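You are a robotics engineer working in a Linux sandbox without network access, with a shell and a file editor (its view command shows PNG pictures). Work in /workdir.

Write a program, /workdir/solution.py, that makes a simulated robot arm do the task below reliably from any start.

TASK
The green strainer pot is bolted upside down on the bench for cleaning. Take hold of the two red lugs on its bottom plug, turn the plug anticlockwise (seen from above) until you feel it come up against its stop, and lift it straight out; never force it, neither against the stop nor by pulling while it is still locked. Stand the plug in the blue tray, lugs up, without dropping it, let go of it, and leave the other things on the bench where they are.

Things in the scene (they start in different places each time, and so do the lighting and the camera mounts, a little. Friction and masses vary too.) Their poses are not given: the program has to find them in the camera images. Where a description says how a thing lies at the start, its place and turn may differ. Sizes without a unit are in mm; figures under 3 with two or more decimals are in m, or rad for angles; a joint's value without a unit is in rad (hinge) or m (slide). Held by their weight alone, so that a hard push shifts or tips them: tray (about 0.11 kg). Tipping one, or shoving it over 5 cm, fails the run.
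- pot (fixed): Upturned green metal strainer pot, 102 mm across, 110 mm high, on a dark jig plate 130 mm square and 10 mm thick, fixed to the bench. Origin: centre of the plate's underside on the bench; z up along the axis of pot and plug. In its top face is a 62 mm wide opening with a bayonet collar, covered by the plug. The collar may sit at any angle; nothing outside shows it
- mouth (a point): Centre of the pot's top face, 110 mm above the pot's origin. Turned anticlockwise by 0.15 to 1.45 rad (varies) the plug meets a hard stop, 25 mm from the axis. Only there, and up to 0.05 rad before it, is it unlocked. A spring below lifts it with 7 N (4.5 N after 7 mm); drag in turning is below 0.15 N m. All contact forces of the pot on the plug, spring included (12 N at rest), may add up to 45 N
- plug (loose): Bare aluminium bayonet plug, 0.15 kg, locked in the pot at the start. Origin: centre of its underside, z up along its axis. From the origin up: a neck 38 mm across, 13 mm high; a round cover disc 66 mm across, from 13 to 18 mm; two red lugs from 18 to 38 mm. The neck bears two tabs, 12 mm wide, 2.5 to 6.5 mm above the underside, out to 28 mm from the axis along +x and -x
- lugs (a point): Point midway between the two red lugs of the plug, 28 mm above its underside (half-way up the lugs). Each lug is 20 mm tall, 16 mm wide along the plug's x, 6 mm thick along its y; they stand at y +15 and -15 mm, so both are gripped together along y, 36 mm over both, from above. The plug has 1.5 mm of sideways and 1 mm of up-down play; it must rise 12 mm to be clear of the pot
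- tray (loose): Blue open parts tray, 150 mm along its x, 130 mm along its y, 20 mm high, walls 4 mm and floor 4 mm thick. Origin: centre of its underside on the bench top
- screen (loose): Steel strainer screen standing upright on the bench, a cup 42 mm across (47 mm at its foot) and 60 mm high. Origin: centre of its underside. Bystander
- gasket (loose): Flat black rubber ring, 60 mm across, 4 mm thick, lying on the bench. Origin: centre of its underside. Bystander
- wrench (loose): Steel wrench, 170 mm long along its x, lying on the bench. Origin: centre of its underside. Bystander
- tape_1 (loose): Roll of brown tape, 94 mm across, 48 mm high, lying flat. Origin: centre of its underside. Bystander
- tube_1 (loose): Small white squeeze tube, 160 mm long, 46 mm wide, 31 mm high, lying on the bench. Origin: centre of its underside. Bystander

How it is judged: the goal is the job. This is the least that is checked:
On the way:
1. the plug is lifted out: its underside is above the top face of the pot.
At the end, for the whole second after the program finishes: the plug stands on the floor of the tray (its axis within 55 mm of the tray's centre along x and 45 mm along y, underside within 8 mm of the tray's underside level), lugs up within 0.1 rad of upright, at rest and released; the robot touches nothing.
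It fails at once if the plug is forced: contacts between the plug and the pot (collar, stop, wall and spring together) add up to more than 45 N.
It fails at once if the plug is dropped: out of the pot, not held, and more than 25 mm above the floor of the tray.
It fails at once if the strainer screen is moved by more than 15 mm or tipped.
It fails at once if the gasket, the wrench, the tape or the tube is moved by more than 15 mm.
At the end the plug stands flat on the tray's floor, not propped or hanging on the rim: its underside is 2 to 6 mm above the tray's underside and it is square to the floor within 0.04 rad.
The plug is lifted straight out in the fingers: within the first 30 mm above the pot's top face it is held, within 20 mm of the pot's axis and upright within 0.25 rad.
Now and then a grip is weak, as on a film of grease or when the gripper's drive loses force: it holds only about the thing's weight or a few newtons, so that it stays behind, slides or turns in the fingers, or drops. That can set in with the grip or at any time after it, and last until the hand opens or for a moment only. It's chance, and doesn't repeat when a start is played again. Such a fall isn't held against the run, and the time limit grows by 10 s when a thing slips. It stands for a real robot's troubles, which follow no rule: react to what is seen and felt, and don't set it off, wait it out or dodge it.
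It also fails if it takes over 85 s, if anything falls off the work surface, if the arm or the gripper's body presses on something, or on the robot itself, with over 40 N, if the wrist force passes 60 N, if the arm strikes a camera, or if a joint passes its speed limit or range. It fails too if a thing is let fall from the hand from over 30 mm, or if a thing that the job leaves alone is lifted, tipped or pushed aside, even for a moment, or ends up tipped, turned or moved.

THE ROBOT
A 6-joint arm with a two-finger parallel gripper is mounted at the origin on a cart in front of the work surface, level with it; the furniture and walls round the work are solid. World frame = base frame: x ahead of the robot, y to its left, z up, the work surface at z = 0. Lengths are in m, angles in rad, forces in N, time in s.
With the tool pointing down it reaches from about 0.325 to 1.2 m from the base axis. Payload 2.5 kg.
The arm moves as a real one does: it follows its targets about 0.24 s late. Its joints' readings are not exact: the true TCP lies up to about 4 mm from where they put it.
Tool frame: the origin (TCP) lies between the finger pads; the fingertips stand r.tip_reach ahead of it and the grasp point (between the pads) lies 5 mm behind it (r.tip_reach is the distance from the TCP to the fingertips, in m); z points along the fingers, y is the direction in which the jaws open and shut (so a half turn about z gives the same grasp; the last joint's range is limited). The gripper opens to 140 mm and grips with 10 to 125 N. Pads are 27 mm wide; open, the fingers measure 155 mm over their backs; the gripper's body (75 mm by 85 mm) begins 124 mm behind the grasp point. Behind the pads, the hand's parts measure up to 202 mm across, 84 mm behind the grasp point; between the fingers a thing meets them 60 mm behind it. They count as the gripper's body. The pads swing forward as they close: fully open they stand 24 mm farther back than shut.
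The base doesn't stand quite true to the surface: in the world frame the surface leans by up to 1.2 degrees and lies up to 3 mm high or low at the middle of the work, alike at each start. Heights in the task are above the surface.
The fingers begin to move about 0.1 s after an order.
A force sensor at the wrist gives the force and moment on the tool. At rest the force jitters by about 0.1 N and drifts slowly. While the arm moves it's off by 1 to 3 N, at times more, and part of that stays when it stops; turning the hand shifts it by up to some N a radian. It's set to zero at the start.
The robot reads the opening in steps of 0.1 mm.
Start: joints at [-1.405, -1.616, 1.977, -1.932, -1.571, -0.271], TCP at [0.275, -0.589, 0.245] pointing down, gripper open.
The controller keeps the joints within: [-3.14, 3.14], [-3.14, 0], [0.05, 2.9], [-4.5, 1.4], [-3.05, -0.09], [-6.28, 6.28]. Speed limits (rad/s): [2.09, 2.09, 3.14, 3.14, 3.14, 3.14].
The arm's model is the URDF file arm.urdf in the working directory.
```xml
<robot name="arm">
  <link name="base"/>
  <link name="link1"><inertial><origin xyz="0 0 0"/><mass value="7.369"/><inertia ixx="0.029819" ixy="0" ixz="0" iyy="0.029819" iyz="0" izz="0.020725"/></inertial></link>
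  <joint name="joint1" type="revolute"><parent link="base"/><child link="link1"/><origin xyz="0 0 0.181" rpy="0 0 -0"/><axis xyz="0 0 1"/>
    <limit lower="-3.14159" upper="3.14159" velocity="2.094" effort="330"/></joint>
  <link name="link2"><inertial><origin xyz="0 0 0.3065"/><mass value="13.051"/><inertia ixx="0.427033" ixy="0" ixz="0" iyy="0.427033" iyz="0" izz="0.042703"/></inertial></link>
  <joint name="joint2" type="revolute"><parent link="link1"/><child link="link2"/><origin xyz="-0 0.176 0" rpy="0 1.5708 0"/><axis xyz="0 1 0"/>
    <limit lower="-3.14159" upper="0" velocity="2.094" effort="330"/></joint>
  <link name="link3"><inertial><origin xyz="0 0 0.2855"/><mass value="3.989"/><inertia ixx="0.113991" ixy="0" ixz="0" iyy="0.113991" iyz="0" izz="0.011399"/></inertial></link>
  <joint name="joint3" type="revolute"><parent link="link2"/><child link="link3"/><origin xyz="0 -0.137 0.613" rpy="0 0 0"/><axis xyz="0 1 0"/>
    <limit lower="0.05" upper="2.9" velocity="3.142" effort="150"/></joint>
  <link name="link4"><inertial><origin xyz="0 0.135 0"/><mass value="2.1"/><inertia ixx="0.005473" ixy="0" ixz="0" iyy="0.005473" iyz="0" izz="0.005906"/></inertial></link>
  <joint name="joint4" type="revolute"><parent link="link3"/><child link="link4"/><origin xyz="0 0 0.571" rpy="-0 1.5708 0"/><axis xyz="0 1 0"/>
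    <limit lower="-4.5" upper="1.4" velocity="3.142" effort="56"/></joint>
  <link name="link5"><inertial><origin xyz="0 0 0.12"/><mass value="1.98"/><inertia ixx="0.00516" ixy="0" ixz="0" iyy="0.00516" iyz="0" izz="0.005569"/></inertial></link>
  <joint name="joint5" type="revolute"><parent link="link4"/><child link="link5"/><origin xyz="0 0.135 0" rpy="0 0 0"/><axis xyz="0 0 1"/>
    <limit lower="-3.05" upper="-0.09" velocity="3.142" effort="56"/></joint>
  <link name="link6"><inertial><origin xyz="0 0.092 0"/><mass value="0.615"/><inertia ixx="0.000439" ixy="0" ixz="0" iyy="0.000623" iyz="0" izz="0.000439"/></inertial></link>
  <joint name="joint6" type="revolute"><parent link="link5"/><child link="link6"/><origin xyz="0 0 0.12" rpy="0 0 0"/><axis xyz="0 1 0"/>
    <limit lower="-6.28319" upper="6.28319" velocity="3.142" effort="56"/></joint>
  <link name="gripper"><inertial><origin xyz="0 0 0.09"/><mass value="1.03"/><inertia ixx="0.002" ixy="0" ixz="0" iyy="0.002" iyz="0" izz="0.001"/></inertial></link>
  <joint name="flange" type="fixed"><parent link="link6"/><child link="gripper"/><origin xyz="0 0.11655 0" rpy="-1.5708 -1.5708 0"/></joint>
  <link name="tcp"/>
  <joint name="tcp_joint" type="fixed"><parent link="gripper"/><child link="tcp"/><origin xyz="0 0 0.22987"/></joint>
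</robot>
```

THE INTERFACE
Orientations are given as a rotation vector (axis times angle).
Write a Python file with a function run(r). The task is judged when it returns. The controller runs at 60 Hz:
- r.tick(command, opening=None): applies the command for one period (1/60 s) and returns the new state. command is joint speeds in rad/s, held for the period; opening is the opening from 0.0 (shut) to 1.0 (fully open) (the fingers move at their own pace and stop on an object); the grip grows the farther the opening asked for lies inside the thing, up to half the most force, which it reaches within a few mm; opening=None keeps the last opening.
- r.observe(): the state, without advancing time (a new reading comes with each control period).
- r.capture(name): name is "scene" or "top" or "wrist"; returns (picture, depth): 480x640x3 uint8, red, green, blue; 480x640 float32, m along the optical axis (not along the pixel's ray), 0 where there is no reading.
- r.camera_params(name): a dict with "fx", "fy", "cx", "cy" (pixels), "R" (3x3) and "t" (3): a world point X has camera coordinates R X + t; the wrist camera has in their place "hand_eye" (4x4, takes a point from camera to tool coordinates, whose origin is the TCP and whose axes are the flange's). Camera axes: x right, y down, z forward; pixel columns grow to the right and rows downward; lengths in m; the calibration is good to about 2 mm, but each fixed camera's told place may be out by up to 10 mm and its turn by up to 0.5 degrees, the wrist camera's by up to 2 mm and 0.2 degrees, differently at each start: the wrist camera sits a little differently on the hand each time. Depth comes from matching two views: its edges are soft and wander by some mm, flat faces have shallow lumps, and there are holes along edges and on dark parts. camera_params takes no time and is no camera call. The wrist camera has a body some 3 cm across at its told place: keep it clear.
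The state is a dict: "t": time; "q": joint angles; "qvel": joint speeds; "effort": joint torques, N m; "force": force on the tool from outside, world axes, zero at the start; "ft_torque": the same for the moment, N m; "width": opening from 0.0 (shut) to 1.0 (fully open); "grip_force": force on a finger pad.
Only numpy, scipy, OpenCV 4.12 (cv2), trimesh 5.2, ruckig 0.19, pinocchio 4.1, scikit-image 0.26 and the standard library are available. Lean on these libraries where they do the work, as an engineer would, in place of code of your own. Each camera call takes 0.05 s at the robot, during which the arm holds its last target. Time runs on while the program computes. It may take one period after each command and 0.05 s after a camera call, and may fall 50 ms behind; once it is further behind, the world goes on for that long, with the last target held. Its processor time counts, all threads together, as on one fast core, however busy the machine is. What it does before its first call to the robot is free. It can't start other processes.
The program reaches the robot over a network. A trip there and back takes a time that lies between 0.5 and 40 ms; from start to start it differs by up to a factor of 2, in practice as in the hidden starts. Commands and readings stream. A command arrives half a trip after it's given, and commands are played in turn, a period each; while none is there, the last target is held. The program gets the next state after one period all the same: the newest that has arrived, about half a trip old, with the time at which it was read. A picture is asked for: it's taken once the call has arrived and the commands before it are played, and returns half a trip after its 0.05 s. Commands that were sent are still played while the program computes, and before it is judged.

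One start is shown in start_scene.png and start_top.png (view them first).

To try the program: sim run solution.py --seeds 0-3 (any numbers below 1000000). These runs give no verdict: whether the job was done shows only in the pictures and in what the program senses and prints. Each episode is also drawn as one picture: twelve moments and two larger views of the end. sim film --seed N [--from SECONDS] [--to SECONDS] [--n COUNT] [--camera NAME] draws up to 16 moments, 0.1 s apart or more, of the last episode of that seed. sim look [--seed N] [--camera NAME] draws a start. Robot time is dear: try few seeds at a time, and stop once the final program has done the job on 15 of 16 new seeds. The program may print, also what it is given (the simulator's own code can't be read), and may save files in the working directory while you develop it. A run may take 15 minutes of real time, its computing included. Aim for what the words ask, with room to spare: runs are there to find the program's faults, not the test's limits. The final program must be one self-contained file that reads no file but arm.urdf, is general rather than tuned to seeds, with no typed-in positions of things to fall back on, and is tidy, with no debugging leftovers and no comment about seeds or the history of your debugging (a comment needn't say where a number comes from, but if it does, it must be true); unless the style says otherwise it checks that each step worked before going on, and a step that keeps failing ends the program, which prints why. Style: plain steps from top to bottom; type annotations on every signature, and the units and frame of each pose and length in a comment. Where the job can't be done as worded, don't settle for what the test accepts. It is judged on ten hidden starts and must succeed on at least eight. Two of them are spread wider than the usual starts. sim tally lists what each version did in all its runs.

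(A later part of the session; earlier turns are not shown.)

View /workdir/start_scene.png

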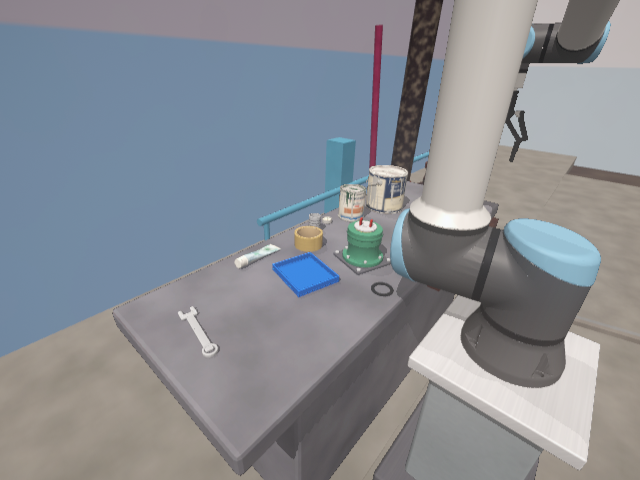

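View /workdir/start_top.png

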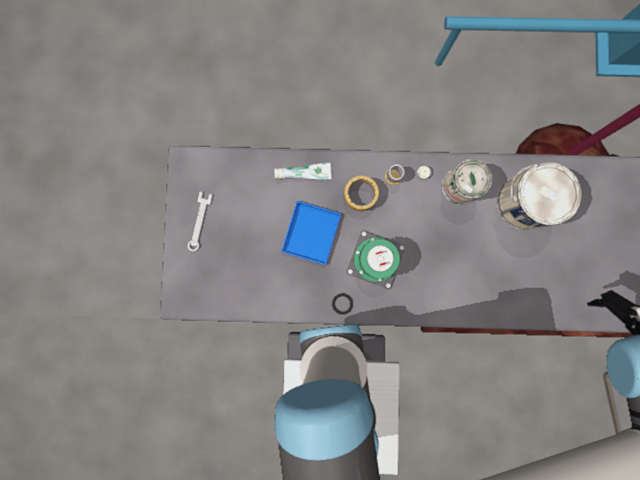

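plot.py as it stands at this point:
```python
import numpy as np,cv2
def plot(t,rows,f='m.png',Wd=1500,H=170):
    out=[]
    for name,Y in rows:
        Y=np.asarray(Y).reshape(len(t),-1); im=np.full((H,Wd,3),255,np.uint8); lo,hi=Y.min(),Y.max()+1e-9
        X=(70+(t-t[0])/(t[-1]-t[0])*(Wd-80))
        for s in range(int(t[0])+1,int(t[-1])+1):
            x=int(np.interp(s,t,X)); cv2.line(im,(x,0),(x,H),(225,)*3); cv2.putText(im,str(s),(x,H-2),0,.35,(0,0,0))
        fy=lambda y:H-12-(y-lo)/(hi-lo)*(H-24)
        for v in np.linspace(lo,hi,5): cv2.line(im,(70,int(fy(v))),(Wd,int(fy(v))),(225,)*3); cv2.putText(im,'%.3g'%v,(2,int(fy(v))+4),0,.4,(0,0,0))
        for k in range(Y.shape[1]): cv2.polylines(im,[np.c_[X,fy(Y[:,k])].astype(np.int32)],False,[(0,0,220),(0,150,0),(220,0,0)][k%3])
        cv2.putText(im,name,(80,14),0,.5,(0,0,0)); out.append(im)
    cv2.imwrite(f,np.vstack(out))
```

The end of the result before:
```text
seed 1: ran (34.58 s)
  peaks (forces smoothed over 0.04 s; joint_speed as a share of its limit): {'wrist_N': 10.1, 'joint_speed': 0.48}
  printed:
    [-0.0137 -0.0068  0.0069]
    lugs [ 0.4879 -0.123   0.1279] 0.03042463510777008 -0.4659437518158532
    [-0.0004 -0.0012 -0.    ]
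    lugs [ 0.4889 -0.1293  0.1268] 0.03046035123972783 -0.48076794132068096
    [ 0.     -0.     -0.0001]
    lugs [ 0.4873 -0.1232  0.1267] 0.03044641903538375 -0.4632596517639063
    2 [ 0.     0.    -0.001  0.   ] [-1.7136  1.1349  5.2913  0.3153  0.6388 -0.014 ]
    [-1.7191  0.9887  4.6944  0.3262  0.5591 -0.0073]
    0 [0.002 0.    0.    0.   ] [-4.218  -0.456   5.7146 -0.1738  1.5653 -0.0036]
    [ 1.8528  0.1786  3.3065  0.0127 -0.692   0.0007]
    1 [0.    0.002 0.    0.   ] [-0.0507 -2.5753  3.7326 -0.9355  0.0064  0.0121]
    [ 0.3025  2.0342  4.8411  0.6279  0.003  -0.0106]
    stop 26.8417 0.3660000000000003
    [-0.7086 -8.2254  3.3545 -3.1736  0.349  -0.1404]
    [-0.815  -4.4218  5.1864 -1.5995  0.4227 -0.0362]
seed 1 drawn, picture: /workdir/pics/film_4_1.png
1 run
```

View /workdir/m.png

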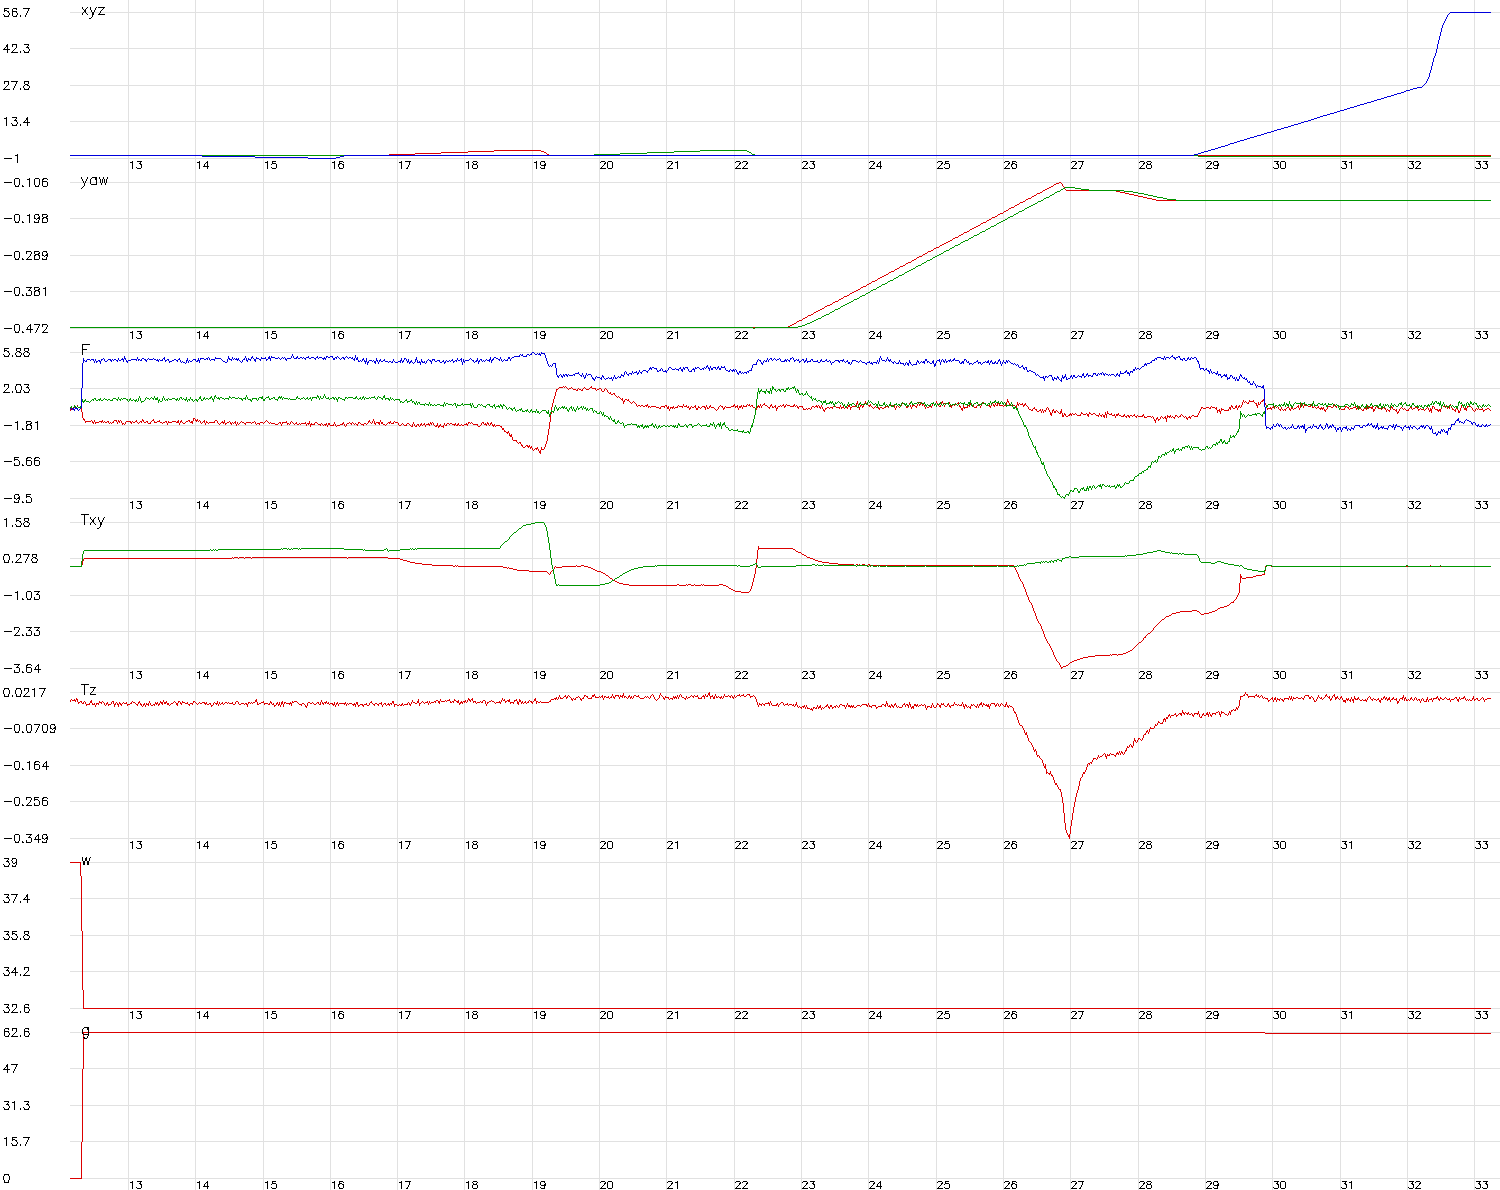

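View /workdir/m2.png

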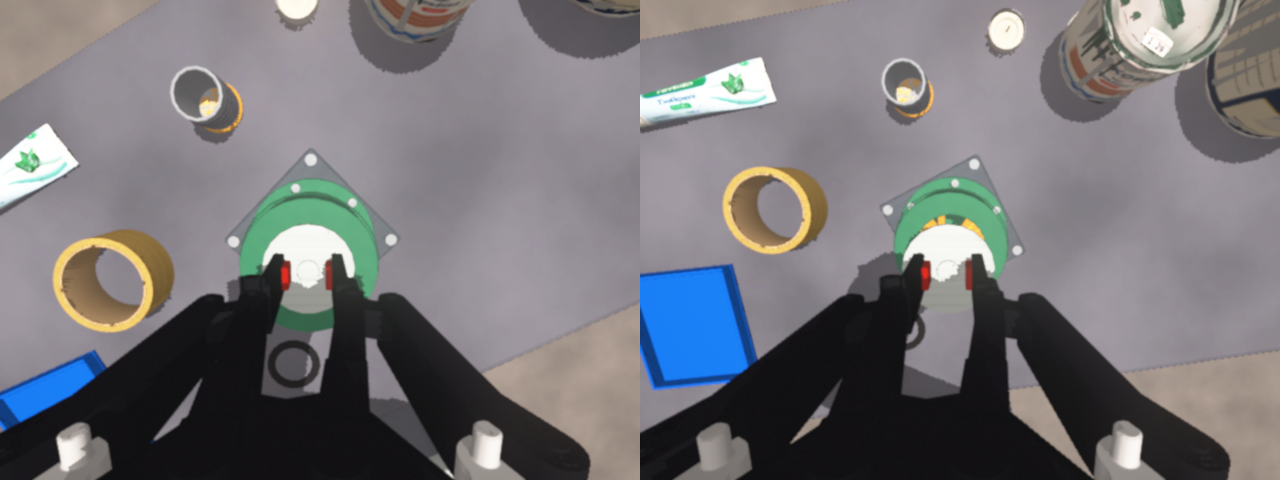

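```bash
cd /workdir; cat > solution.py <<'E'
"""Unlock the strainer pot's bayonet plug, lift it out and stand it in the blue tray.

Units are m, rad, N, N m and s. Frames:
  world  the robot's base frame;
  bench  the world frame, levelled and shifted so that the bench top is z = 0
         (the same as the world frame until the bench has been measured);
  tool   origin at the TCP, z along the fingers, y along the jaws' travel.
A hand pose is [x, y, z, yaw, lean_x, lean_y] in the bench frame: the TCP's place, the
turn of the downward-pointing hand about z, and a rotation vector that then leans it.
"""
from collections import deque
from dataclasses import dataclass
from itertools import combinations
from typing import Any, Callable

import cv2
import numpy as np
import pinocchio as pin
from ruckig import InputParameter, Ruckig, Synchronization, Trajectory

# Robot
DT = 1 / 60                # s, control period
LAG = 0.24                 # s, by which the arm follows its targets
SETTLE = 0.65              # s, until the arm is at rest after a move
STROKE = 0.140             # m, full opening of the jaws
SENSOR_LEVER = 0.38        # m, measured moment per side force on the gripped plug
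X, Y, Z, YAW = np.eye(6)[:4]   # unit steps of a hand pose

# Things; heights in m along the thing's own z from its underside
POT_TOP = 0.110
DISC_TOP = 0.018
LUG_MIDDLE = 0.028
LUG_SPACING = 0.030        # m, between the lugs' centres
TRAY_FLOOR = 0.004
TRAY_SIZE = (0.130, 0.150)  # m, short and long side

# Hand heights; m, bench frame
SURVEY_Z = 0.26            # TCP, for travelling and for wide views
CARRY_Z = POT_TOP + 0.036  # the plug's underside while it is carried
VIEW_GAP = 0.055           # TCP above the lugs for close views

# Grip; m
JAWS_VIEW = 0.100          # opening that leaves the camera a free view
JAWS_CLEAR = 0.056         # opening that passes over the lugs
JAWS_SHUT = 0.014          # opening asked for when gripping
TIP_GAP = 0.003            # fingertips above the plug's disc
MAX_SLIDE = 0.004          # the plug may slide this far out of the fingers
FIRM_GRIP = 35.0           # N on a pad

# Turning
TURN_RATE = 0.10           # rad/s
CREEP_RATE = 0.03          # rad/s, once something resists
MAX_TURN = 1.60            # rad, beyond the farthest stop
MAX_DRAG = 0.15            # N m
TOUCH_TORQUE = 0.05        # N m above the drag: something resists
STOP_TORQUE = 0.19         # N m, more than any drag: the stop

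ATTEMPTS = 4


class Failure(Exception):
    """The job cannot go on."""


class Retry(Exception):
    """This grasp did not work out; let go, look again and take a new one."""


@dataclass
class View:
    """One picture with its geometry in the bench frame."""
    hsv: np.ndarray      # 480x640x3
    points: np.ndarray   # 480x640x3, m; NaN where there is no depth
    rays: np.ndarray     # 480x640x3, each pixel's direction
    eye: np.ndarray      # m, the camera's place


@dataclass
class Plug:
    """The plug's pose in the bench frame."""
    lugs: np.ndarray     # m, point midway between the lugs
    axis: np.ndarray     # unit vector from the underside towards the lugs
    yaw: float           # rad, hand yaw that puts the jaws across the lugs (mod pi)

    @property
    def base(self) -> np.ndarray:
        """Centre of the underside; m, bench frame."""
        return self.lugs - LUG_MIDDLE * self.axis

    @property
    def tilt(self) -> float:
        """Angle from upright; rad."""
        return float(np.arccos(np.clip(self.axis[2], -1, 1)))


# ---------------------------------------------------------------- motion

def lean_to(axis: np.ndarray) -> np.ndarray:
    """Rotation vector (rad) of the shortest turn from z to the unit vector axis."""
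    return pin.log3(pin.Quaternion.FromTwoVectors(np.array([0.0, 0.0, 1.0]), axis).matrix())


def hand_pose(place: np.ndarray, z: float, yaw: float) -> np.ndarray:
    """Downward hand pose over place, at height z (m, bench frame), turned by yaw (rad)."""
    return np.array([place[0], place[1], z, yaw, 0.0, 0.0])


class Arm:
    """Streams hand poses to the robot and keeps its newest readings."""

    def __init__(self, r: Any) -> None:
        self.r = r
        self.model = pin.buildModelFromUrdf("arm.urdf")
        self.data = self.model.createData()
        self.tcp = self.model.getFrameId("tcp")
        self.bench = pin.SE3.Identity()      # bench frame in the world frame
        self.eye_shift = np.zeros(3)         # m, tool frame: correction to the wrist camera's place
        self.jaws = STROKE                   # m, opening asked for
        self.state = r.observe()
        self.q = np.array(self.state["q"])   # rad, joint targets
        tool = self.tool(self.q)
        self.pose = hand_pose(tool.translation, tool.translation[2],
                              np.arctan2(tool.rotation[1, 0], tool.rotation[0, 0]))
        self.zero = np.zeros(6)              # N and N m, world axes: sensor offset
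        self.readings: deque = deque(maxlen=12)

    def tool(self, q: np.ndarray) -> pin.SE3:
        """Tool frame in the bench frame (m) at joint angles q (rad)."""
        pin.framesForwardKinematics(self.model, self.data, q)
        return self.bench.actInv(self.data.oMf[self.tcp])

    def step(self, pose: np.ndarray) -> None:
        """Command a nearby hand pose for one control period."""
        rotation = pin.exp3(np.r_[pose[4:], 0.0]) @ pin.rpy.rpyToMatrix(np.pi, 0.0, pose[3])
        goal = pin.SE3(rotation, pose[:3])
        q = self.q.copy()
        for _ in range(3):
            error = pin.log6(self.tool(q).actInv(goal)).vector
            q += np.linalg.solve(pin.computeFrameJacobian(self.model, self.data, q, self.tcp), error)
        speeds = (q - self.q) / DT
        speeds /= max(1.0, np.max(np.abs(speeds) / (0.85 * self.model.velocityLimit)))
        self.q = self.q + speeds * DT
        self.pose = pose.copy()
        self.state = self.r.tick(speeds, self.jaws / STROKE)
        self.readings.append(np.r_[self.state["force"], self.state["ft_torque"]])

    def wait(self, seconds: float) -> None:
        """Hold the pose."""
        for _ in range(round(seconds / DT)):
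            self.step(self.pose)

    def move(self, goal: np.ndarray, speed: float = 0.4, acceleration: float = 0.9,
             watch: Callable[[], None] = lambda: None) -> None:
        """Go straight to a hand pose (m/s, m/s^2), calling watch each period."""
        plan = InputParameter(6)
        plan.current_position = self.pose.tolist()
        plan.target_position = goal.tolist()
        plan.max_velocity = [speed] * 3 + [1.8, 0.6, 0.6]
        plan.max_acceleration = [acceleration] * 3 + [5.0, 1.5, 1.5]
        plan.max_jerk = [8 * acceleration] * 3 + [30.0, 10.0, 10.0]
        plan.synchronization = Synchronization.Phase
        path = Trajectory(6)
        Ruckig(6).calculate(plan, path)
        for t in np.arange(DT, path.duration + DT, DT):
            self.step(np.array(path.at_time(min(t, path.duration))[0]))
            watch()

    def halt(self, velocity: np.ndarray) -> None:
        """Stop a slow steady motion (hand pose per s) where the hand is, not where it is headed."""
        self.step(self.pose - velocity * LAG)

    def level(self, bench: pin.SE3) -> None:
        """Work in a newly measured bench frame (given in the world frame) from now on."""
        start = self.bench
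        for share in np.linspace(0, 1, 20):
            self.bench = pin.SE3.Interpolate(start, bench, share)
            self.step(self.pose)

    def tare(self) -> None:
        """Take the present wrist readings for zero."""
        self.zero = np.mean(self.readings, axis=0)

    def load(self, periods: int = 2) -> tuple[np.ndarray, np.ndarray]:
        """Force (N) and moment (N m) on the hand in bench axes, averaged over some periods."""
        wrench = np.mean(list(self.readings)[-periods:], axis=0) - self.zero
        return wrench[:3] @ self.bench.rotation, wrench[3:] @ self.bench.rotation

    @property
    def gap(self) -> float:
        """The jaws' opening as read; m."""
        return self.state["width"] * STROKE


# ---------------------------------------------------------------- seeing

def look(arm: Arm, camera: str = "wrist") -> View:
    """Take a picture; the arm must be at rest."""
    picture, depth = arm.r.capture(camera)
    lens = arm.r.camera_params(camera)
    if camera == "wrist":
        mount = pin.SE3(np.array(lens["hand_eye"]))
        mount.translation = mount.translation + arm.eye_shift
        frame = arm.tool(np.array(arm.r.observe()["q"])) * mount
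    else:
        frame = arm.bench.inverse() * pin.SE3(np.array(lens["R"]), np.array(lens["t"])).inverse()
    rows, columns = np.indices(depth.shape)
    rays = np.dstack([(columns - lens["cx"]) / lens["fx"], (rows - lens["cy"]) / lens["fy"],
                      np.ones(depth.shape)]) @ frame.rotation.T
    points = frame.translation + rays * np.where(depth > 0, depth, np.nan)[..., None]
    return View(cv2.cvtColor(picture, cv2.COLOR_RGB2HSV), points, rays, frame.translation.copy())


def look_from(arm: Arm, pose: np.ndarray) -> View:
    """Go to a hand pose, come to rest and take a wrist picture."""
    arm.move(pose)
    arm.wait(SETTLE)
    return look(arm)


def coloured(view: View, hue: int, spread: int, saturation: int) -> np.ndarray:
    """Mask of the pixels of about this hue (OpenCV's 0 to 180) and at least this saturation."""
    off = (view.hsv[..., 0].astype(int) - hue + 90) % 180 - 90
    return (np.abs(off) <= spread) & (view.hsv[..., 1] >= saturation) & (view.hsv[..., 2] >= 30)


def grey(view: View) -> np.ndarray:
    """Mask of the colourless pixels that are not as black as the fingers."""
    return (view.hsv[..., 1] < 60) & (view.hsv[..., 2] > 50)


def largest_patch(view: View, mask: np.ndarray, low: float, high: float, name: str) -> np.ndarray:
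    """Points (m, bench frame) of the mask's largest patch between two heights (m)."""
    mask = mask & (view.points[..., 2] > low) & (view.points[..., 2] < high)
    joined = cv2.dilate(mask.astype(np.uint8), np.ones((5, 5), np.uint8))
    _, labels = cv2.connectedComponents(joined)
    if mask.sum() < 100:
        raise Failure(f"the {name} is not to be seen")
    return view.points[mask & (labels == np.bincount(labels[mask]).argmax())]


def outline(points: np.ndarray) -> tuple[np.ndarray, np.ndarray]:
    """Centre (m, x and y) and sorted sides (m) of the smallest rectangle round the points."""
    centre, sides, _ = cv2.minAreaRect(points[:, :2].astype(np.float32))
    return np.array(centre), np.sort(sides)


def fit_plane(points: np.ndarray, bands: tuple[float, ...]) -> tuple[np.ndarray, np.ndarray]:
    """A point (m) and the upward normal of the plane through points, trimmed to narrowing bands (m)."""
    inliers = points
    for band in bands:
        if len(inliers) < 10:
            break
        centre = inliers.mean(axis=0)
        normal = np.linalg.eigh(np.cov(inliers.T))[1][:, 0]
        inliers = points[np.abs((points - centre) @ normal) < band]
    return centre, normal * np.sign(normal[2])


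def find_pot(view: View) -> np.ndarray:
    """Centre of the pot's top face; m, x and y in the bench frame."""
    top = largest_patch(view, coloured(view, 75, 15, 70), POT_TOP - 0.03, POT_TOP + 0.03, "pot")
    return outline(top)[0]


def find_tray(view: View) -> np.ndarray:
    """Centre of the tray; m, x and y in the bench frame."""
    centre, sides = outline(largest_patch(view, coloured(view, 108, 10, 120), -0.035, 0.05, "tray"))
    if np.abs(sides - TRAY_SIZE).max() > 0.04:
        raise Failure(f"the blue thing measures {np.round(sides, 3)} m and is not the tray")
    return centre


def find_bench(view: View) -> pin.SE3:
    """The bench frame in the frame of the view's points (m)."""
    points = view.points[grey(view) & (np.abs(view.points[..., 2]) < 0.02)][::7]
    if len(points) < 1000:
        raise Failure("too little of the bench top is to be seen")
    centre, normal = fit_plane(points, (0.008, 0.004, 0.002, 0.002))
    return pin.SE3(pin.exp3(lean_to(normal)), normal * (centre @ normal))


def find_plug(view: View) -> Plug | None:
    """The plug's pose, from two red lugs the right way apart on a flat grey disc."""
    count, labels, stats, _ = cv2.connectedComponentsWithStats(coloured(view, 0, 7, 110).astype(np.uint8))
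    height = view.points[..., 2]
    on_bench = (height > -0.005) & (height < CARRY_Z + 0.02)
    patches = []
    for label in range(1, count):
        if 15 <= stats[label, cv2.CC_STAT_AREA] <= 1500:
            mask = labels == label
            if (mask & on_bench).sum() >= 5:
                patches.append((np.median(view.points[mask & on_bench], axis=0), view.rays[mask].mean(axis=0)))
    metal = view.points[grey(view) & on_bench]
    found = []
    for (place_a, ray_a), (place_b, ray_b) in combinations(patches, 2):
        if abs(np.linalg.norm(place_a - place_b) - LUG_SPACING) > 0.010:
            continue
        disc = metal[np.linalg.norm(metal - (place_a + place_b) / 2, axis=1) < 0.029]
        disc = disc[np.minimum(*(np.linalg.norm((disc - p)[:, :2], axis=1) for p in (place_a, place_b))) > 0.012]
        if len(disc) < 80:
            continue
        centre, axis = fit_plane(disc, (0.004, 0.002, 0.0015))
        # A box's outline is centred on its middle, so each lug's mean ray meets the mid-lug plane there.
        middle = centre + (LUG_MIDDLE - DISC_TOP) * axis
        a, b = (view.eye + ray * ((middle - view.eye) @ axis) / (ray @ axis) for ray in (ray_a, ray_b))
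        across = (b - a) @ pin.exp3(lean_to(axis))
        misfit = abs(np.linalg.norm(across) - LUG_SPACING)
        if misfit < 0.004:
            yaw = np.arctan2(across[1], across[0]) % np.pi - np.pi / 2
            found.append((misfit, Plug((a + b) / 2, axis, yaw)))
    return min(found, key=lambda item: item[0])[1] if found else None


def disc_reach(arm: Arm) -> float:
    """How far the top of the gripped plug's disc lies ahead of the TCP; m, tool frame."""
    view = look(arm)
    tool = arm.tool(np.array(arm.state["q"]))
    x, y, z = ((view.points[grey(view)] - tool.translation) @ tool.rotation).T
    strip = (np.abs(x) < 0.025) & (np.abs(y) < 0.006) & (z > 0) & (z < arm.r.tip_reach + 0.025)
    if strip.sum() < 100:
        raise Retry("the plug is not to be seen between the fingers")
    return float(np.median(z[strip]))


# ---------------------------------------------------------------- steps

def nearest_yaw(arm: Arm, yaw: float) -> float:
    """Of the hand yaws (rad) equal to yaw but for half turns, the nearest well inside the wrist's range."""
    choices = yaw + np.pi * np.arange(-3, 4)
    choices = choices[(choices > -4.8) & (choices < 3.2)]
    return float(choices[np.abs(choices - arm.pose[3]).argmin()])


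def rise(arm: Arm, z: float) -> None:
    """Go straight up to a TCP height (m, bench frame), if below it."""
    arm.move(arm.pose + Z * max(0.0, z - arm.pose[2]))


def search_plug(arm: Arm, places: list[np.ndarray]) -> Plug:
    """Look down over each place (m, bench frame), from both sides, until the plug shows."""
    for place in places:
        for yaw in (arm.pose[3], arm.pose[3] - np.copysign(np.pi, arm.pose[3])):
            plug = find_plug(look_from(arm, hand_pose(place, SURVEY_Z, yaw)))
            if plug is not None:
                return plug
    raise Failure("the plug is nowhere to be seen with its lugs up")


def inspect_plug(arm: Arm, plug: Plug, yaw: float) -> Plug:
    """Measure the plug from close above, with the hand at this yaw (rad)."""
    seen = find_plug(look_from(arm, hand_pose(plug.lugs, max(plug.lugs[2], POT_TOP) + VIEW_GAP, yaw)))
    if seen is None:
        raise Retry("the lugs do not show from close by")
    return seen


def calibrate_eye(arm: Arm, plug: Plug) -> Plug:
    """View the plug from two sides: the camera's mounting error flips and the mean is true."""
    first = inspect_plug(arm, plug, plug.yaw)
    second = inspect_plug(arm, plug, plug.yaw - np.pi)
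    shift = (first.lugs - second.lugs) / 2
    if np.linalg.norm(shift) > 0.008:
        raise Retry("the two views of the plug disagree")
    arm.eye_shift += shift @ arm.tool(arm.q).rotation * (1, 1, 0)
    yaw = np.angle(np.exp(2j * first.yaw) + np.exp(2j * second.yaw)) / 2
    return Plug(second.lugs + shift, second.axis, yaw)


def check_grip(arm: Arm) -> None:
    """Make sure the jaws press firmly and stand as far apart as the lugs are wide."""
    if not 0.029 < arm.gap < 0.038 or arm.state["grip_force"] < FIRM_GRIP:
        raise Retry(f"the grip is weak or empty ({arm.gap * 1000:.1f} mm, {arm.state['grip_force']:.0f} N)")


def grip_lugs(arm: Arm, plug: Plug) -> None:
    """Come down over the lugs along the plug's axis and close the jaws on them."""
    axis = plug.axis if plug.tilt > 0.06 else Z[:3]
    tcp = plug.lugs + (DISC_TOP - LUG_MIDDLE + TIP_GAP + arm.r.tip_reach) * axis
    grasp = np.r_[tcp, nearest_yaw(arm, plug.yaw), lean_to(axis)[:2]]

    def check_way() -> None:
        if np.linalg.norm(arm.load()[0]) > 8.0:
            arm.move(arm.pose + 0.015 * np.r_[axis, 0, 0, 0])
            raise Retry("the hand met something on the way to the lugs")

    arm.jaws = JAWS_CLEAR
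    arm.tare()
    arm.move(grasp + 0.025 * np.r_[axis, 0, 0, 0], 0.12, watch=check_way)
    arm.move(grasp, 0.03, watch=check_way)
    arm.wait(SETTLE)
    check_way()
    arm.tare()
    arm.jaws = JAWS_SHUT
    arm.wait(0.6)
    check_grip(arm)


def give_way(arm: Arm) -> np.ndarray:
    """Sideways velocity (hand pose per s) that eases the plug off the pot's wall."""
    moment = arm.load()[1]
    side = np.array([-moment[1], moment[0]]) / SENSOR_LEVER   # N; drifts less than the force reading
    return np.r_[2.5e-4 * (side - np.clip(side, -3.0, 3.0)), 0, 0, 0, 0]


def turn_to_stop(arm: Arm) -> None:
    """Turn the plug anticlockwise until the stop is felt, and ease off until it just touches."""
    start = arm.pose[3]
    drags = deque([0.02] * 45, maxlen=45)   # N m, torques of late while turning freely
    touch = None                            # rad, hand yaw at which the present resistance began
    while arm.pose[3] < start + MAX_TURN:
        check_grip(arm)
        force, moment = arm.load()
        torque, drag = -moment[2], min(np.median(drags), MAX_DRAG)
        if touch is None and torque > min(drag + TOUCH_TORQUE, STOP_TORQUE):
            arm.halt(YAW * TURN_RATE)
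            touch = arm.pose[3]
        elif touch is None:
            drags.append(torque)
            unload = 1e-4 * (force[2] - np.clip(force[2], -4.0, 12.0))   # m/s
            arm.step(arm.pose + (YAW * TURN_RATE + give_way(arm) + Z * unload) * DT)
        elif torque > STOP_TORQUE:
            arm.move(arm.pose + YAW * (touch - 0.005 - arm.pose[3]))
            arm.wait(0.5)
            print(f"felt the stop after {touch - start:.2f} rad")
            return
        elif arm.pose[3] > touch + 0.10:    # no stop gives this far: it was only more drag
            drags.extend([torque] * drags.maxlen)
            touch = None
        else:
            arm.step(arm.pose + YAW * CREEP_RATE * DT)
    raise Retry("no stop was felt")


def draw_up(arm: Arm, distance: float, speed: float, min_force: float) -> bool:
    """Lift by distance (m) at speed (m/s); back off and give False if the upward force drops below min_force (N)."""
    for _ in range(round(distance / speed / DT)):
        check_grip(arm)
        if arm.load()[0][2] < min_force:
            arm.halt(Z * speed)
            arm.move(arm.pose - Z * 0.0005)
            arm.wait(0.4)
            return False
        arm.step(arm.pose + (Z * speed + give_way(arm)) * DT)
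    return True


def lift_out(arm: Arm, depth: float) -> None:
    """Draw the plug, whose underside is depth (m) down in the pot, gently up until it is just clear."""
    push = arm.load(12)[0][2]   # N, the spring's; it passes to the collar if the plug is still locked
    if not (draw_up(arm, 0.003, 0.002, push - 8.0) and draw_up(arm, depth, 0.010, push - 14.0)):
        raise Retry("the plug does not come free")


def roomiest_yaw(view: View, tray: np.ndarray) -> float:
    """Hand yaw (rad) that keeps the hand's wide side farthest from tall things round the tray (m, bench frame)."""
    height = view.points[..., 2]
    tall = view.points[(height > 0.05) & (height < SURVEY_Z - 0.05)][::5, :2] - tray
    yaws = np.linspace(0, np.pi, 12, endpoint=False)
    ends = 0.07 * np.c_[-np.sin(yaws), np.cos(yaws)]   # m, from the hand's axis to a knuckle
    room = [min(np.linalg.norm(tall - side * end, axis=1).min(initial=1.0) for side in (1, -1)) for end in ends]
    return float(yaws[np.argmax(room)])


def carry(arm: Arm, tray: np.ndarray, yaw: float, reach: float) -> None:
    """Take the plug, its underside reach (m) below the TCP, to just above the tray (m, bench frame)."""
    def check_held() -> None:
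        if arm.gap < 0.026:
            raise Retry("the plug slipped out of the fingers")

    yaw = nearest_yaw(arm, yaw)
    arm.move(arm.pose + Z * max(0.0, CARRY_Z + reach - arm.pose[2]), 0.15, 0.6, check_held)
    arm.wait(LAG)
    arm.move(hand_pose(tray, arm.pose[2], yaw), 0.3, 0.6, check_held)
    arm.move(hand_pose(tray, TRAY_FLOOR + 0.02 + reach, yaw), 0.2, 0.6, check_held)
    arm.wait(SETTLE)
    check_held()


def set_down(arm: Arm) -> None:
    """Lower the plug until the tray's floor is felt to bear it."""
    view = look(arm)
    floor = np.median(largest_patch(view, coloured(view, 108, 10, 120), -0.01, 0.012, "tray")[:, 2])
    landing = floor + disc_reach(arm) + DISC_TOP   # m, TCP height at which the plug should touch
    arm.tare()
    while arm.pose[2] > landing - 0.006:
        speed = 0.015 if arm.pose[2] > landing + 0.004 else 0.003   # m/s
        if arm.gap < 0.026:
            raise Retry("the plug slipped out of the fingers")
        if arm.load()[0][2] > 3.5:
            arm.halt(-Z * speed)
            arm.wait(0.3)
            return
        arm.step(arm.pose - Z * speed * DT)
    raise Retry("the tray's floor was not felt")


def let_go(arm: Arm) -> None:
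    """Open the jaws just clear of the lugs and back away upwards."""
    arm.jaws = JAWS_CLEAR
    arm.wait(0.6)
    rise(arm, POT_TOP + LUG_MIDDLE + VIEW_GAP)
    arm.jaws = JAWS_VIEW


def stands_in_tray(plug: Plug, tray: np.ndarray) -> bool:
    """Whether the plug stands flat on the floor of the tray (m, bench frame), clear of its walls."""
    return bool(np.linalg.norm(plug.base[:2] - tray) < 0.035
                and abs(plug.base[2] - TRAY_FLOOR) < 0.005 and plug.tilt < 0.1)


def do_job(arm: Arm) -> None:
    """The job's steps, from top to bottom."""
    # 1. Find pot and tray roughly from overhead.
    view = look(arm, "top")
    pot, tray = find_pot(view), find_tray(view)   # m, x and y in the bench frame

    # 2. Measure the bench's lean and the tray with the wrist camera.
    rise(arm, SURVEY_Z)
    arm.level(find_bench(look_from(arm, hand_pose(tray, SURVEY_Z, 0.0))))
    arm.wait(SETTLE)
    view = look(arm)
    tray = find_tray(view)
    tray_yaw = roomiest_yaw(view, tray)
    arm.jaws = JAWS_VIEW

    seat = None   # m, bench frame: the plug's underside while locked
    place = pot
    for _ in range(ATTEMPTS):
        try:
            # 3. Find the plug and measure it closely.
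            plug = search_plug(arm, [place, pot, tray])
            if seat is None:
                plug = calibrate_eye(arm, plug)
                seat = plug.base
            else:
                plug = inspect_plug(arm, plug, nearest_yaw(arm, plug.yaw))
            depth = POT_TOP - plug.base[2]
            in_pot = np.linalg.norm((plug.base - seat)[:2]) < 0.01 and depth > 0

            # 4. Grip the lugs.
            grip_lugs(arm, plug)
            reach = disc_reach(arm)

            # 5. Unlock the plug, unless its spring has already raised it, and draw it out.
            if in_pot:
                if plug.base[2] < seat[2] + 0.003:
                    turn_to_stop(arm)
                lift_out(arm, depth)
                arm.wait(LAG)
                if disc_reach(arm) > reach + MAX_SLIDE:
                    raise Retry("the plug stayed behind in the pot")

            # 6. Stand it in the tray.
            carry(arm, tray, tray_yaw, reach + DISC_TOP)
            set_down(arm)
        except Retry as trouble:
            print(f"{trouble}; looking again")

        # 7. Let go, and look whether the plug stands in the tray.
        place = arm.pose[:2]
        let_go(arm)
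        arm.wait(SETTLE)
        plug = find_plug(look(arm))
        if plug is not None and stands_in_tray(plug, tray):
            print("the plug stands in the tray")
            return
    raise Failure(f"the plug is not in the tray after {ATTEMPTS} attempts")


def run(r: Any) -> None:
    """Do the job, or print why it could not be done."""
    try:
        do_job(Arm(r))
    except Failure as reason:
        print(f"gave up: {reason}")
E
cat > dev.py <<'E'
import numpy as np, pickle, time, os, json
S={'__name__':'sol'}
import sys,types
mod=types.ModuleType('sol'); sys.modules['sol']=mod; S=mod.__dict__
exec(compile(open('solution.py').read(),'solution.py','exec'),S)
CFG=json.load(open('cfg.json')) if os.path.exists('cfg.json') else {}
def run(r):
    log=[];shots=[];ev=[];A={}
    def wrap(name):
        f=S[name]
        def g(*a,**k):
            A['phase']=name; A['t0']=r.observe()['t']; ev.append((name,A['t0'])); return f(*a,**k)
        S[name]=g
    for n in 'search_plug calibrate_eye grip_lugs turn_to_stop lift_out carry set_down let_go put_back'.split():
        if n in S: wrap(n)
    for n in ('find_plug','disc_reach','find_tray'):
        def mk(f,n):
            def g(*a):
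                o=f(*a)
                print('   %.1f'%r.observe()['t'],n,(np.round(o.base*1e3,1),'tilt %.3f yaw %.3f'%(o.tilt,o.yaw)) if n=='find_plug' and o else (None if o is None else np.round(o,4))); return o
            return g
        S[n]=mk(S[n],n)
    class R:
        tip_reach=r.tip_reach
        observe=staticmethod(r.observe); camera_params=staticmethod(r.camera_params)
        def capture(s,n):
            o=r.capture(n); a=A['arm']; shots.append((n,o,r.camera_params(n),r.observe(),a.bench.homogeneous,a.eye_shift.copy())); return o
        def tick(s,v,op):
            inj=CFG.get('inject')
            if inj and A.get('phase')==inj[0] and 'until' not in A and r.observe()['t']>A['t0']+inj[1]:
                A['until']=r.observe()['t']+inj[2]; print('   INJECT',r.observe()['t'])
            if r.observe()['t']<A.get('until',0): op=max(op,inj[3])
            st=r.tick(v,op); a=A['arm']
            w=np.r_[st['force'],st['ft_torque']]-a.zero; B=a.bench.rotation
            log.append(np.r_[st['t'],a.pose,w[:3]@B,w[3:]@B,st['width']*140,st['grip_force']]); return st
    init=S['Arm'].__init__
    def i2(s,rr): A['arm']=s; init(s,rr)
    S['Arm'].__init__=i2
    try: S['run'](R())
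    finally:
        L=np.array(log); ev.append(('end',L[-1,0]))
        for (n,t0),(_,t1) in zip(ev,ev[1:]):
            m=(L[:,0]>=t0)&(L[:,0]<=t1)
            if n in('grip_lugs','turn_to_stop','lift_out','set_down','put_back') and m.any():
                l=L[m]; print('   %s %.1f-%.1f Fz %.1f..%.1f side %.1f Tz %.3f..%.3f'%(n,t0,t1,l[:,9].min(),l[:,9].max(),np.hypot(l[:,10],l[:,11]).max()/.38,l[:,12].min(),l[:,12].max()))
        tag='%05d'%(abs(hash(tuple(np.round(shots[0][2]['t'],5))))%100000); print('   tag',tag)
        pickle.dump((L,ev,shots),open(f'data/{tag}.pkl','wb'))
E
cat > show.py <<'E'
import sys,pickle;from plot import *
L,ev,sh=pickle.load(open(f'data/{sys.argv[1]}.pkl','rb')); print([(n,round(t,1)) for n,t in ev])
t0,t1=(float(a) for a in sys.argv[2:4]); l=L[(L[:,0]>t0)&(L[:,0]<t1)]
plot(l[:,0],[('xyz',(l[:,1:4]-l[0,1:4])*1e3),('yaw',l[:,4]),('F',l[:,7:10]),('side',np.c_[-l[:,11],l[:,10]]/.38),('Tz',l[:,12]),('w',np.minimum(l[:,13],40)),('g',l[:,14])],H=150)
E
sim run dev.py --seeds 0-3
```

```text
seed 0: ran (42.43 s)
  peaks (forces smoothed over 0.04 s; joint_speed as a share of its limit): {'wrist_N': 7.47, 'joint_speed': 0.65}
  printed:
       0.1 find_tray [ 0.5197 -0.1733]
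       3.8 find_tray [ 0.5124 -0.1675]
       5.7 find_plug (array([470.9,  51.6,  99. ]), 'tilt 0.002 yaw -1.262')
       7.6 find_plug (array([472.8,  53.1,  99.5]), 'tilt 0.006 yaw -1.282')
       10.6 find_plug (array([473.2,  47.5,  99.6]), 'tilt 0.012 yaw -1.258')
       13.3 disc_reach 0.0172
    felt the stop after 1.36 rad
       32.1 disc_reach 0.017
       36.1 disc_reach 0.0173
       41.1 find_plug (array([ 512.9, -167.9,    4.6]), 'tilt 0.009 yaw 1.299')
    the plug stands in the tray
       grip_lugs 10.6-13.3 Fz -1.0..5.4 side 1.5 Tz -0.013..0.009
       turn_to_stop 13.3-29.2 Fz 3.5..5.6 side 6.2 Tz -0.211..0.018
       lift_out 29.2-32.1 Fz -2.3..5.2 side 1.3 Tz -0.011..0.019
       set_down 36.0-38.9 Fz -1.2..6.1 side 1.1 Tz -0.015..0.012
       tag 03163
seed 1: ran (33.39 s, 0.05 s of it while the program computed)
  peaks (forces smoothed over 0.04 s; joint_speed as a share of its limit): {'wrist_N': 7.21, 'joint_speed': 0.57}
  printed:
       0.1 find_tray [0.4089 0.2327]
       4.9 find_tray [0.4123 0.2241]
       7.0 find_plug (array([ 486.1, -123.4,   99.1]), 'tilt 0.007 yaw -0.470')
       8.6 find_plug (array([ 487., -123.,   99.]), 'tilt 0.010 yaw -0.464')
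       11.5 find_plug (array([ 489.2, -128.6,   99.1]), 'tilt 0.023 yaw -0.471')
       14.3 disc_reach 0.0174
    felt the stop after 0.29 rad
       22.5 disc_reach 0.0173
       26.9 disc_reach 0.0176
       32.1 find_plug (array([412. , 223.1,   4.2]), 'tilt 0.007 yaw 0.941')
    the plug stands in the tray
       grip_lugs 11.5-14.3 Fz -0.7..5.1 side 1.7 Tz -0.011..0.010
       turn_to_stop 14.3-19.6 Fz 2.9..5.1 side 6.3 Tz -0.204..0.020
       lift_out 19.6-22.5 Fz -2.6..4.8 side 1.4 Tz -0.009..0.029
       set_down 26.8-29.8 Fz -2.0..7.2 side 2.0 Tz -0.007..0.013
       tag 97677
seed 2: ran (38.85 s)
  peaks (forces smoothed over 0.04 s; joint_speed as a share of its limit): {'wrist_N': 8.98, 'joint_speed': 0.57}
  printed:
       0.1 find_tray [ 0.5888 -0.1009]
       4.0 find_tray [ 0.5778 -0.0995]
       6.1 find_plug (array([402.5, 232.2, 100.4]), 'tilt 0.007 yaw -1.092')
       8.0 find_plug (array([404.1, 234.7, 100.5]), 'tilt 0.012 yaw -1.103')
       11.0 find_plug (array([405.7, 229.6, 100.4]), 'tilt 0.008 yaw -1.093')
       13.7 disc_reach 0.0173
    felt the stop after 0.94 rad
       28.1 disc_reach 0.0172
       32.5 disc_reach 0.0174
       37.5 find_plug (array([578.2, -99.1,   4.3]), 'tilt 0.012 yaw -1.026')
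    the plug stands in the tray
       grip_lugs 11.0-13.7 Fz -0.7..5.8 side 1.9 Tz -0.009..0.009
       turn_to_stop 13.7-25.3 Fz 4.4..6.1 side 6.5 Tz -0.216..0.010
       lift_out 25.3-28.1 Fz -2.1..5.3 side 1.0 Tz -0.004..0.017
       set_down 32.4-35.3 Fz -1.7..5.9 side 1.5 Tz -0.015..0.007
       tag 85920
seed 3: ran (34.98 s, 0.05 s of it while the program computed)
  peaks (forces smoothed over 0.04 s; joint_speed as a share of its limit): {'wrist_N': 7.43, 'joint_speed': 0.57}
  printed:
       0.1 find_tray [0.5038 0.23  ]
       4.9 find_tray [0.5012 0.2426]
       7.2 find_plug (array([ 517.1, -181.4,   99.7]), 'tilt 0.006 yaw -0.764')
       8.9 find_plug (array([ 517.5, -181. ,   99.6]), 'tilt 0.014 yaw -0.759')
       11.9 find_plug (array([ 517.5, -183.6,   99.7]), 'tilt 0.009 yaw -0.767')
       14.6 disc_reach 0.0173
    felt the stop after 0.41 rad
       23.9 disc_reach 0.0171
       28.7 disc_reach 0.0173
       33.7 find_plug (array([501.3, 242.1,   4.3]), 'tilt 0.020 yaw 1.568')
    the plug stands in the tray
       grip_lugs 11.9-14.6 Fz -0.4..5.3 side 1.6 Tz -0.012..0.010
       turn_to_stop 14.6-21.1 Fz 3.4..5.4 side 6.4 Tz -0.206..0.024
       lift_out 21.1-23.9 Fz -2.3..5.2 side 1.4 Tz -0.011..0.027
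       set_down 28.6-31.4 Fz -1.6..6.2 side 1.3 Tz -0.009..0.013
       tag 62473
seed 0 drawn, picture: /workdir/pics/film_8_0.png
seed 1 drawn, picture: /workdir/pics/film_8_1.png
seed 2 drawn, picture: /workdir/pics/film_8_2.png
seed 3 drawn, picture: /workdir/pics/film_8_3.png
4 run
```

View /workdir/pics/film_8_0.png

```bash
cd /workdir; python show.py 03163 24 41
```

View /workdir/m.png

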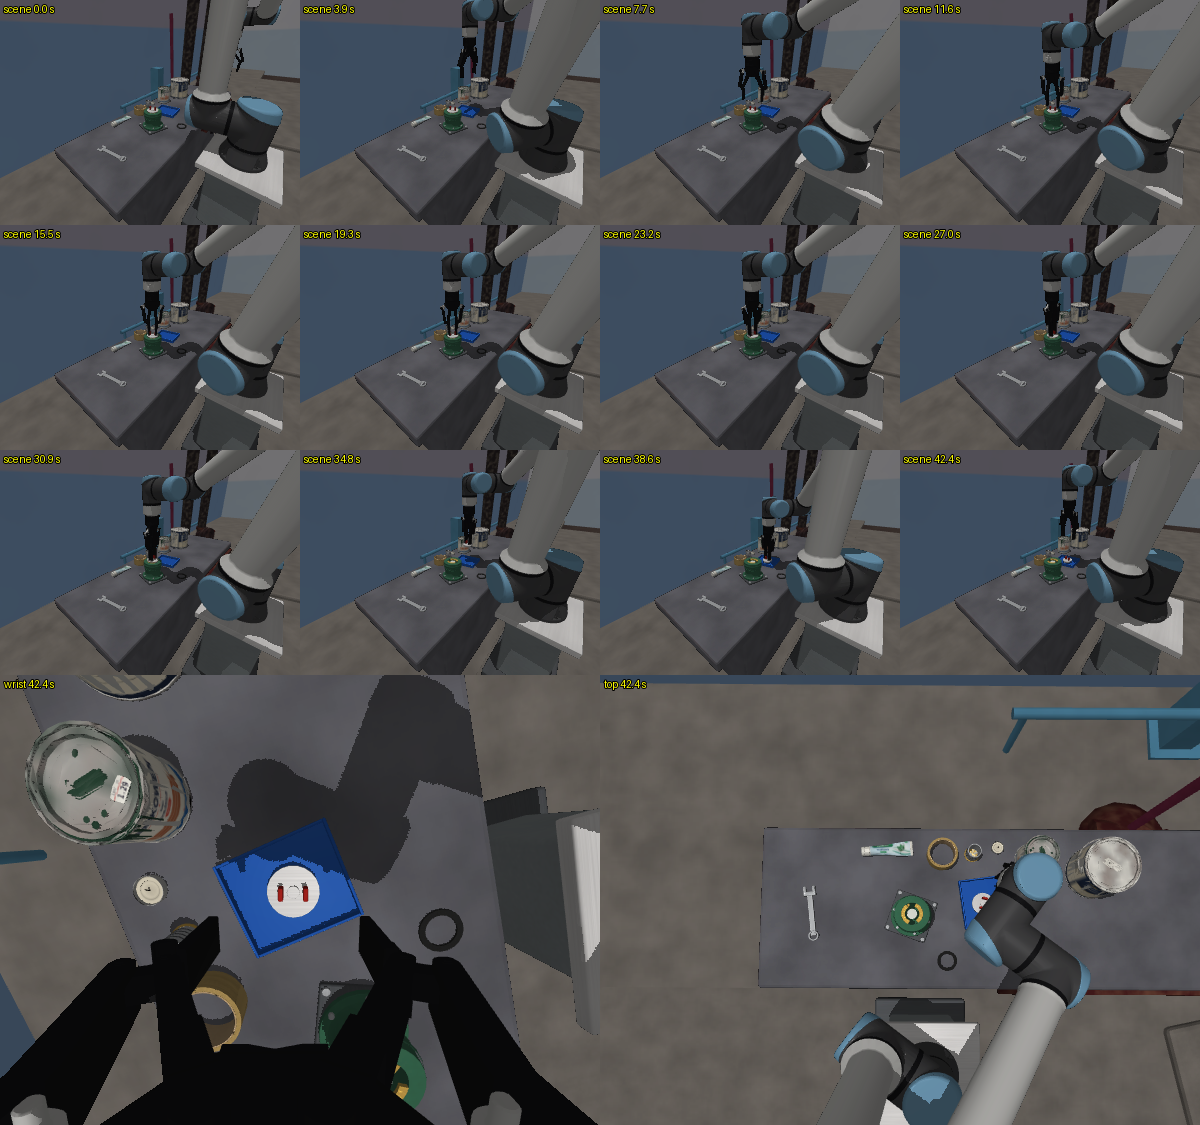

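```text
[('search_plug', 3.8), ('calibrate_eye', 5.7), ('grip_lugs', 10.6), ('turn_to_stop', 13.3), ('lift_out', 29.2), ('carry', 32.1), ('set_down', 36.0), ('let_go', 38.9), ('end', np.float64(41.1))]
```

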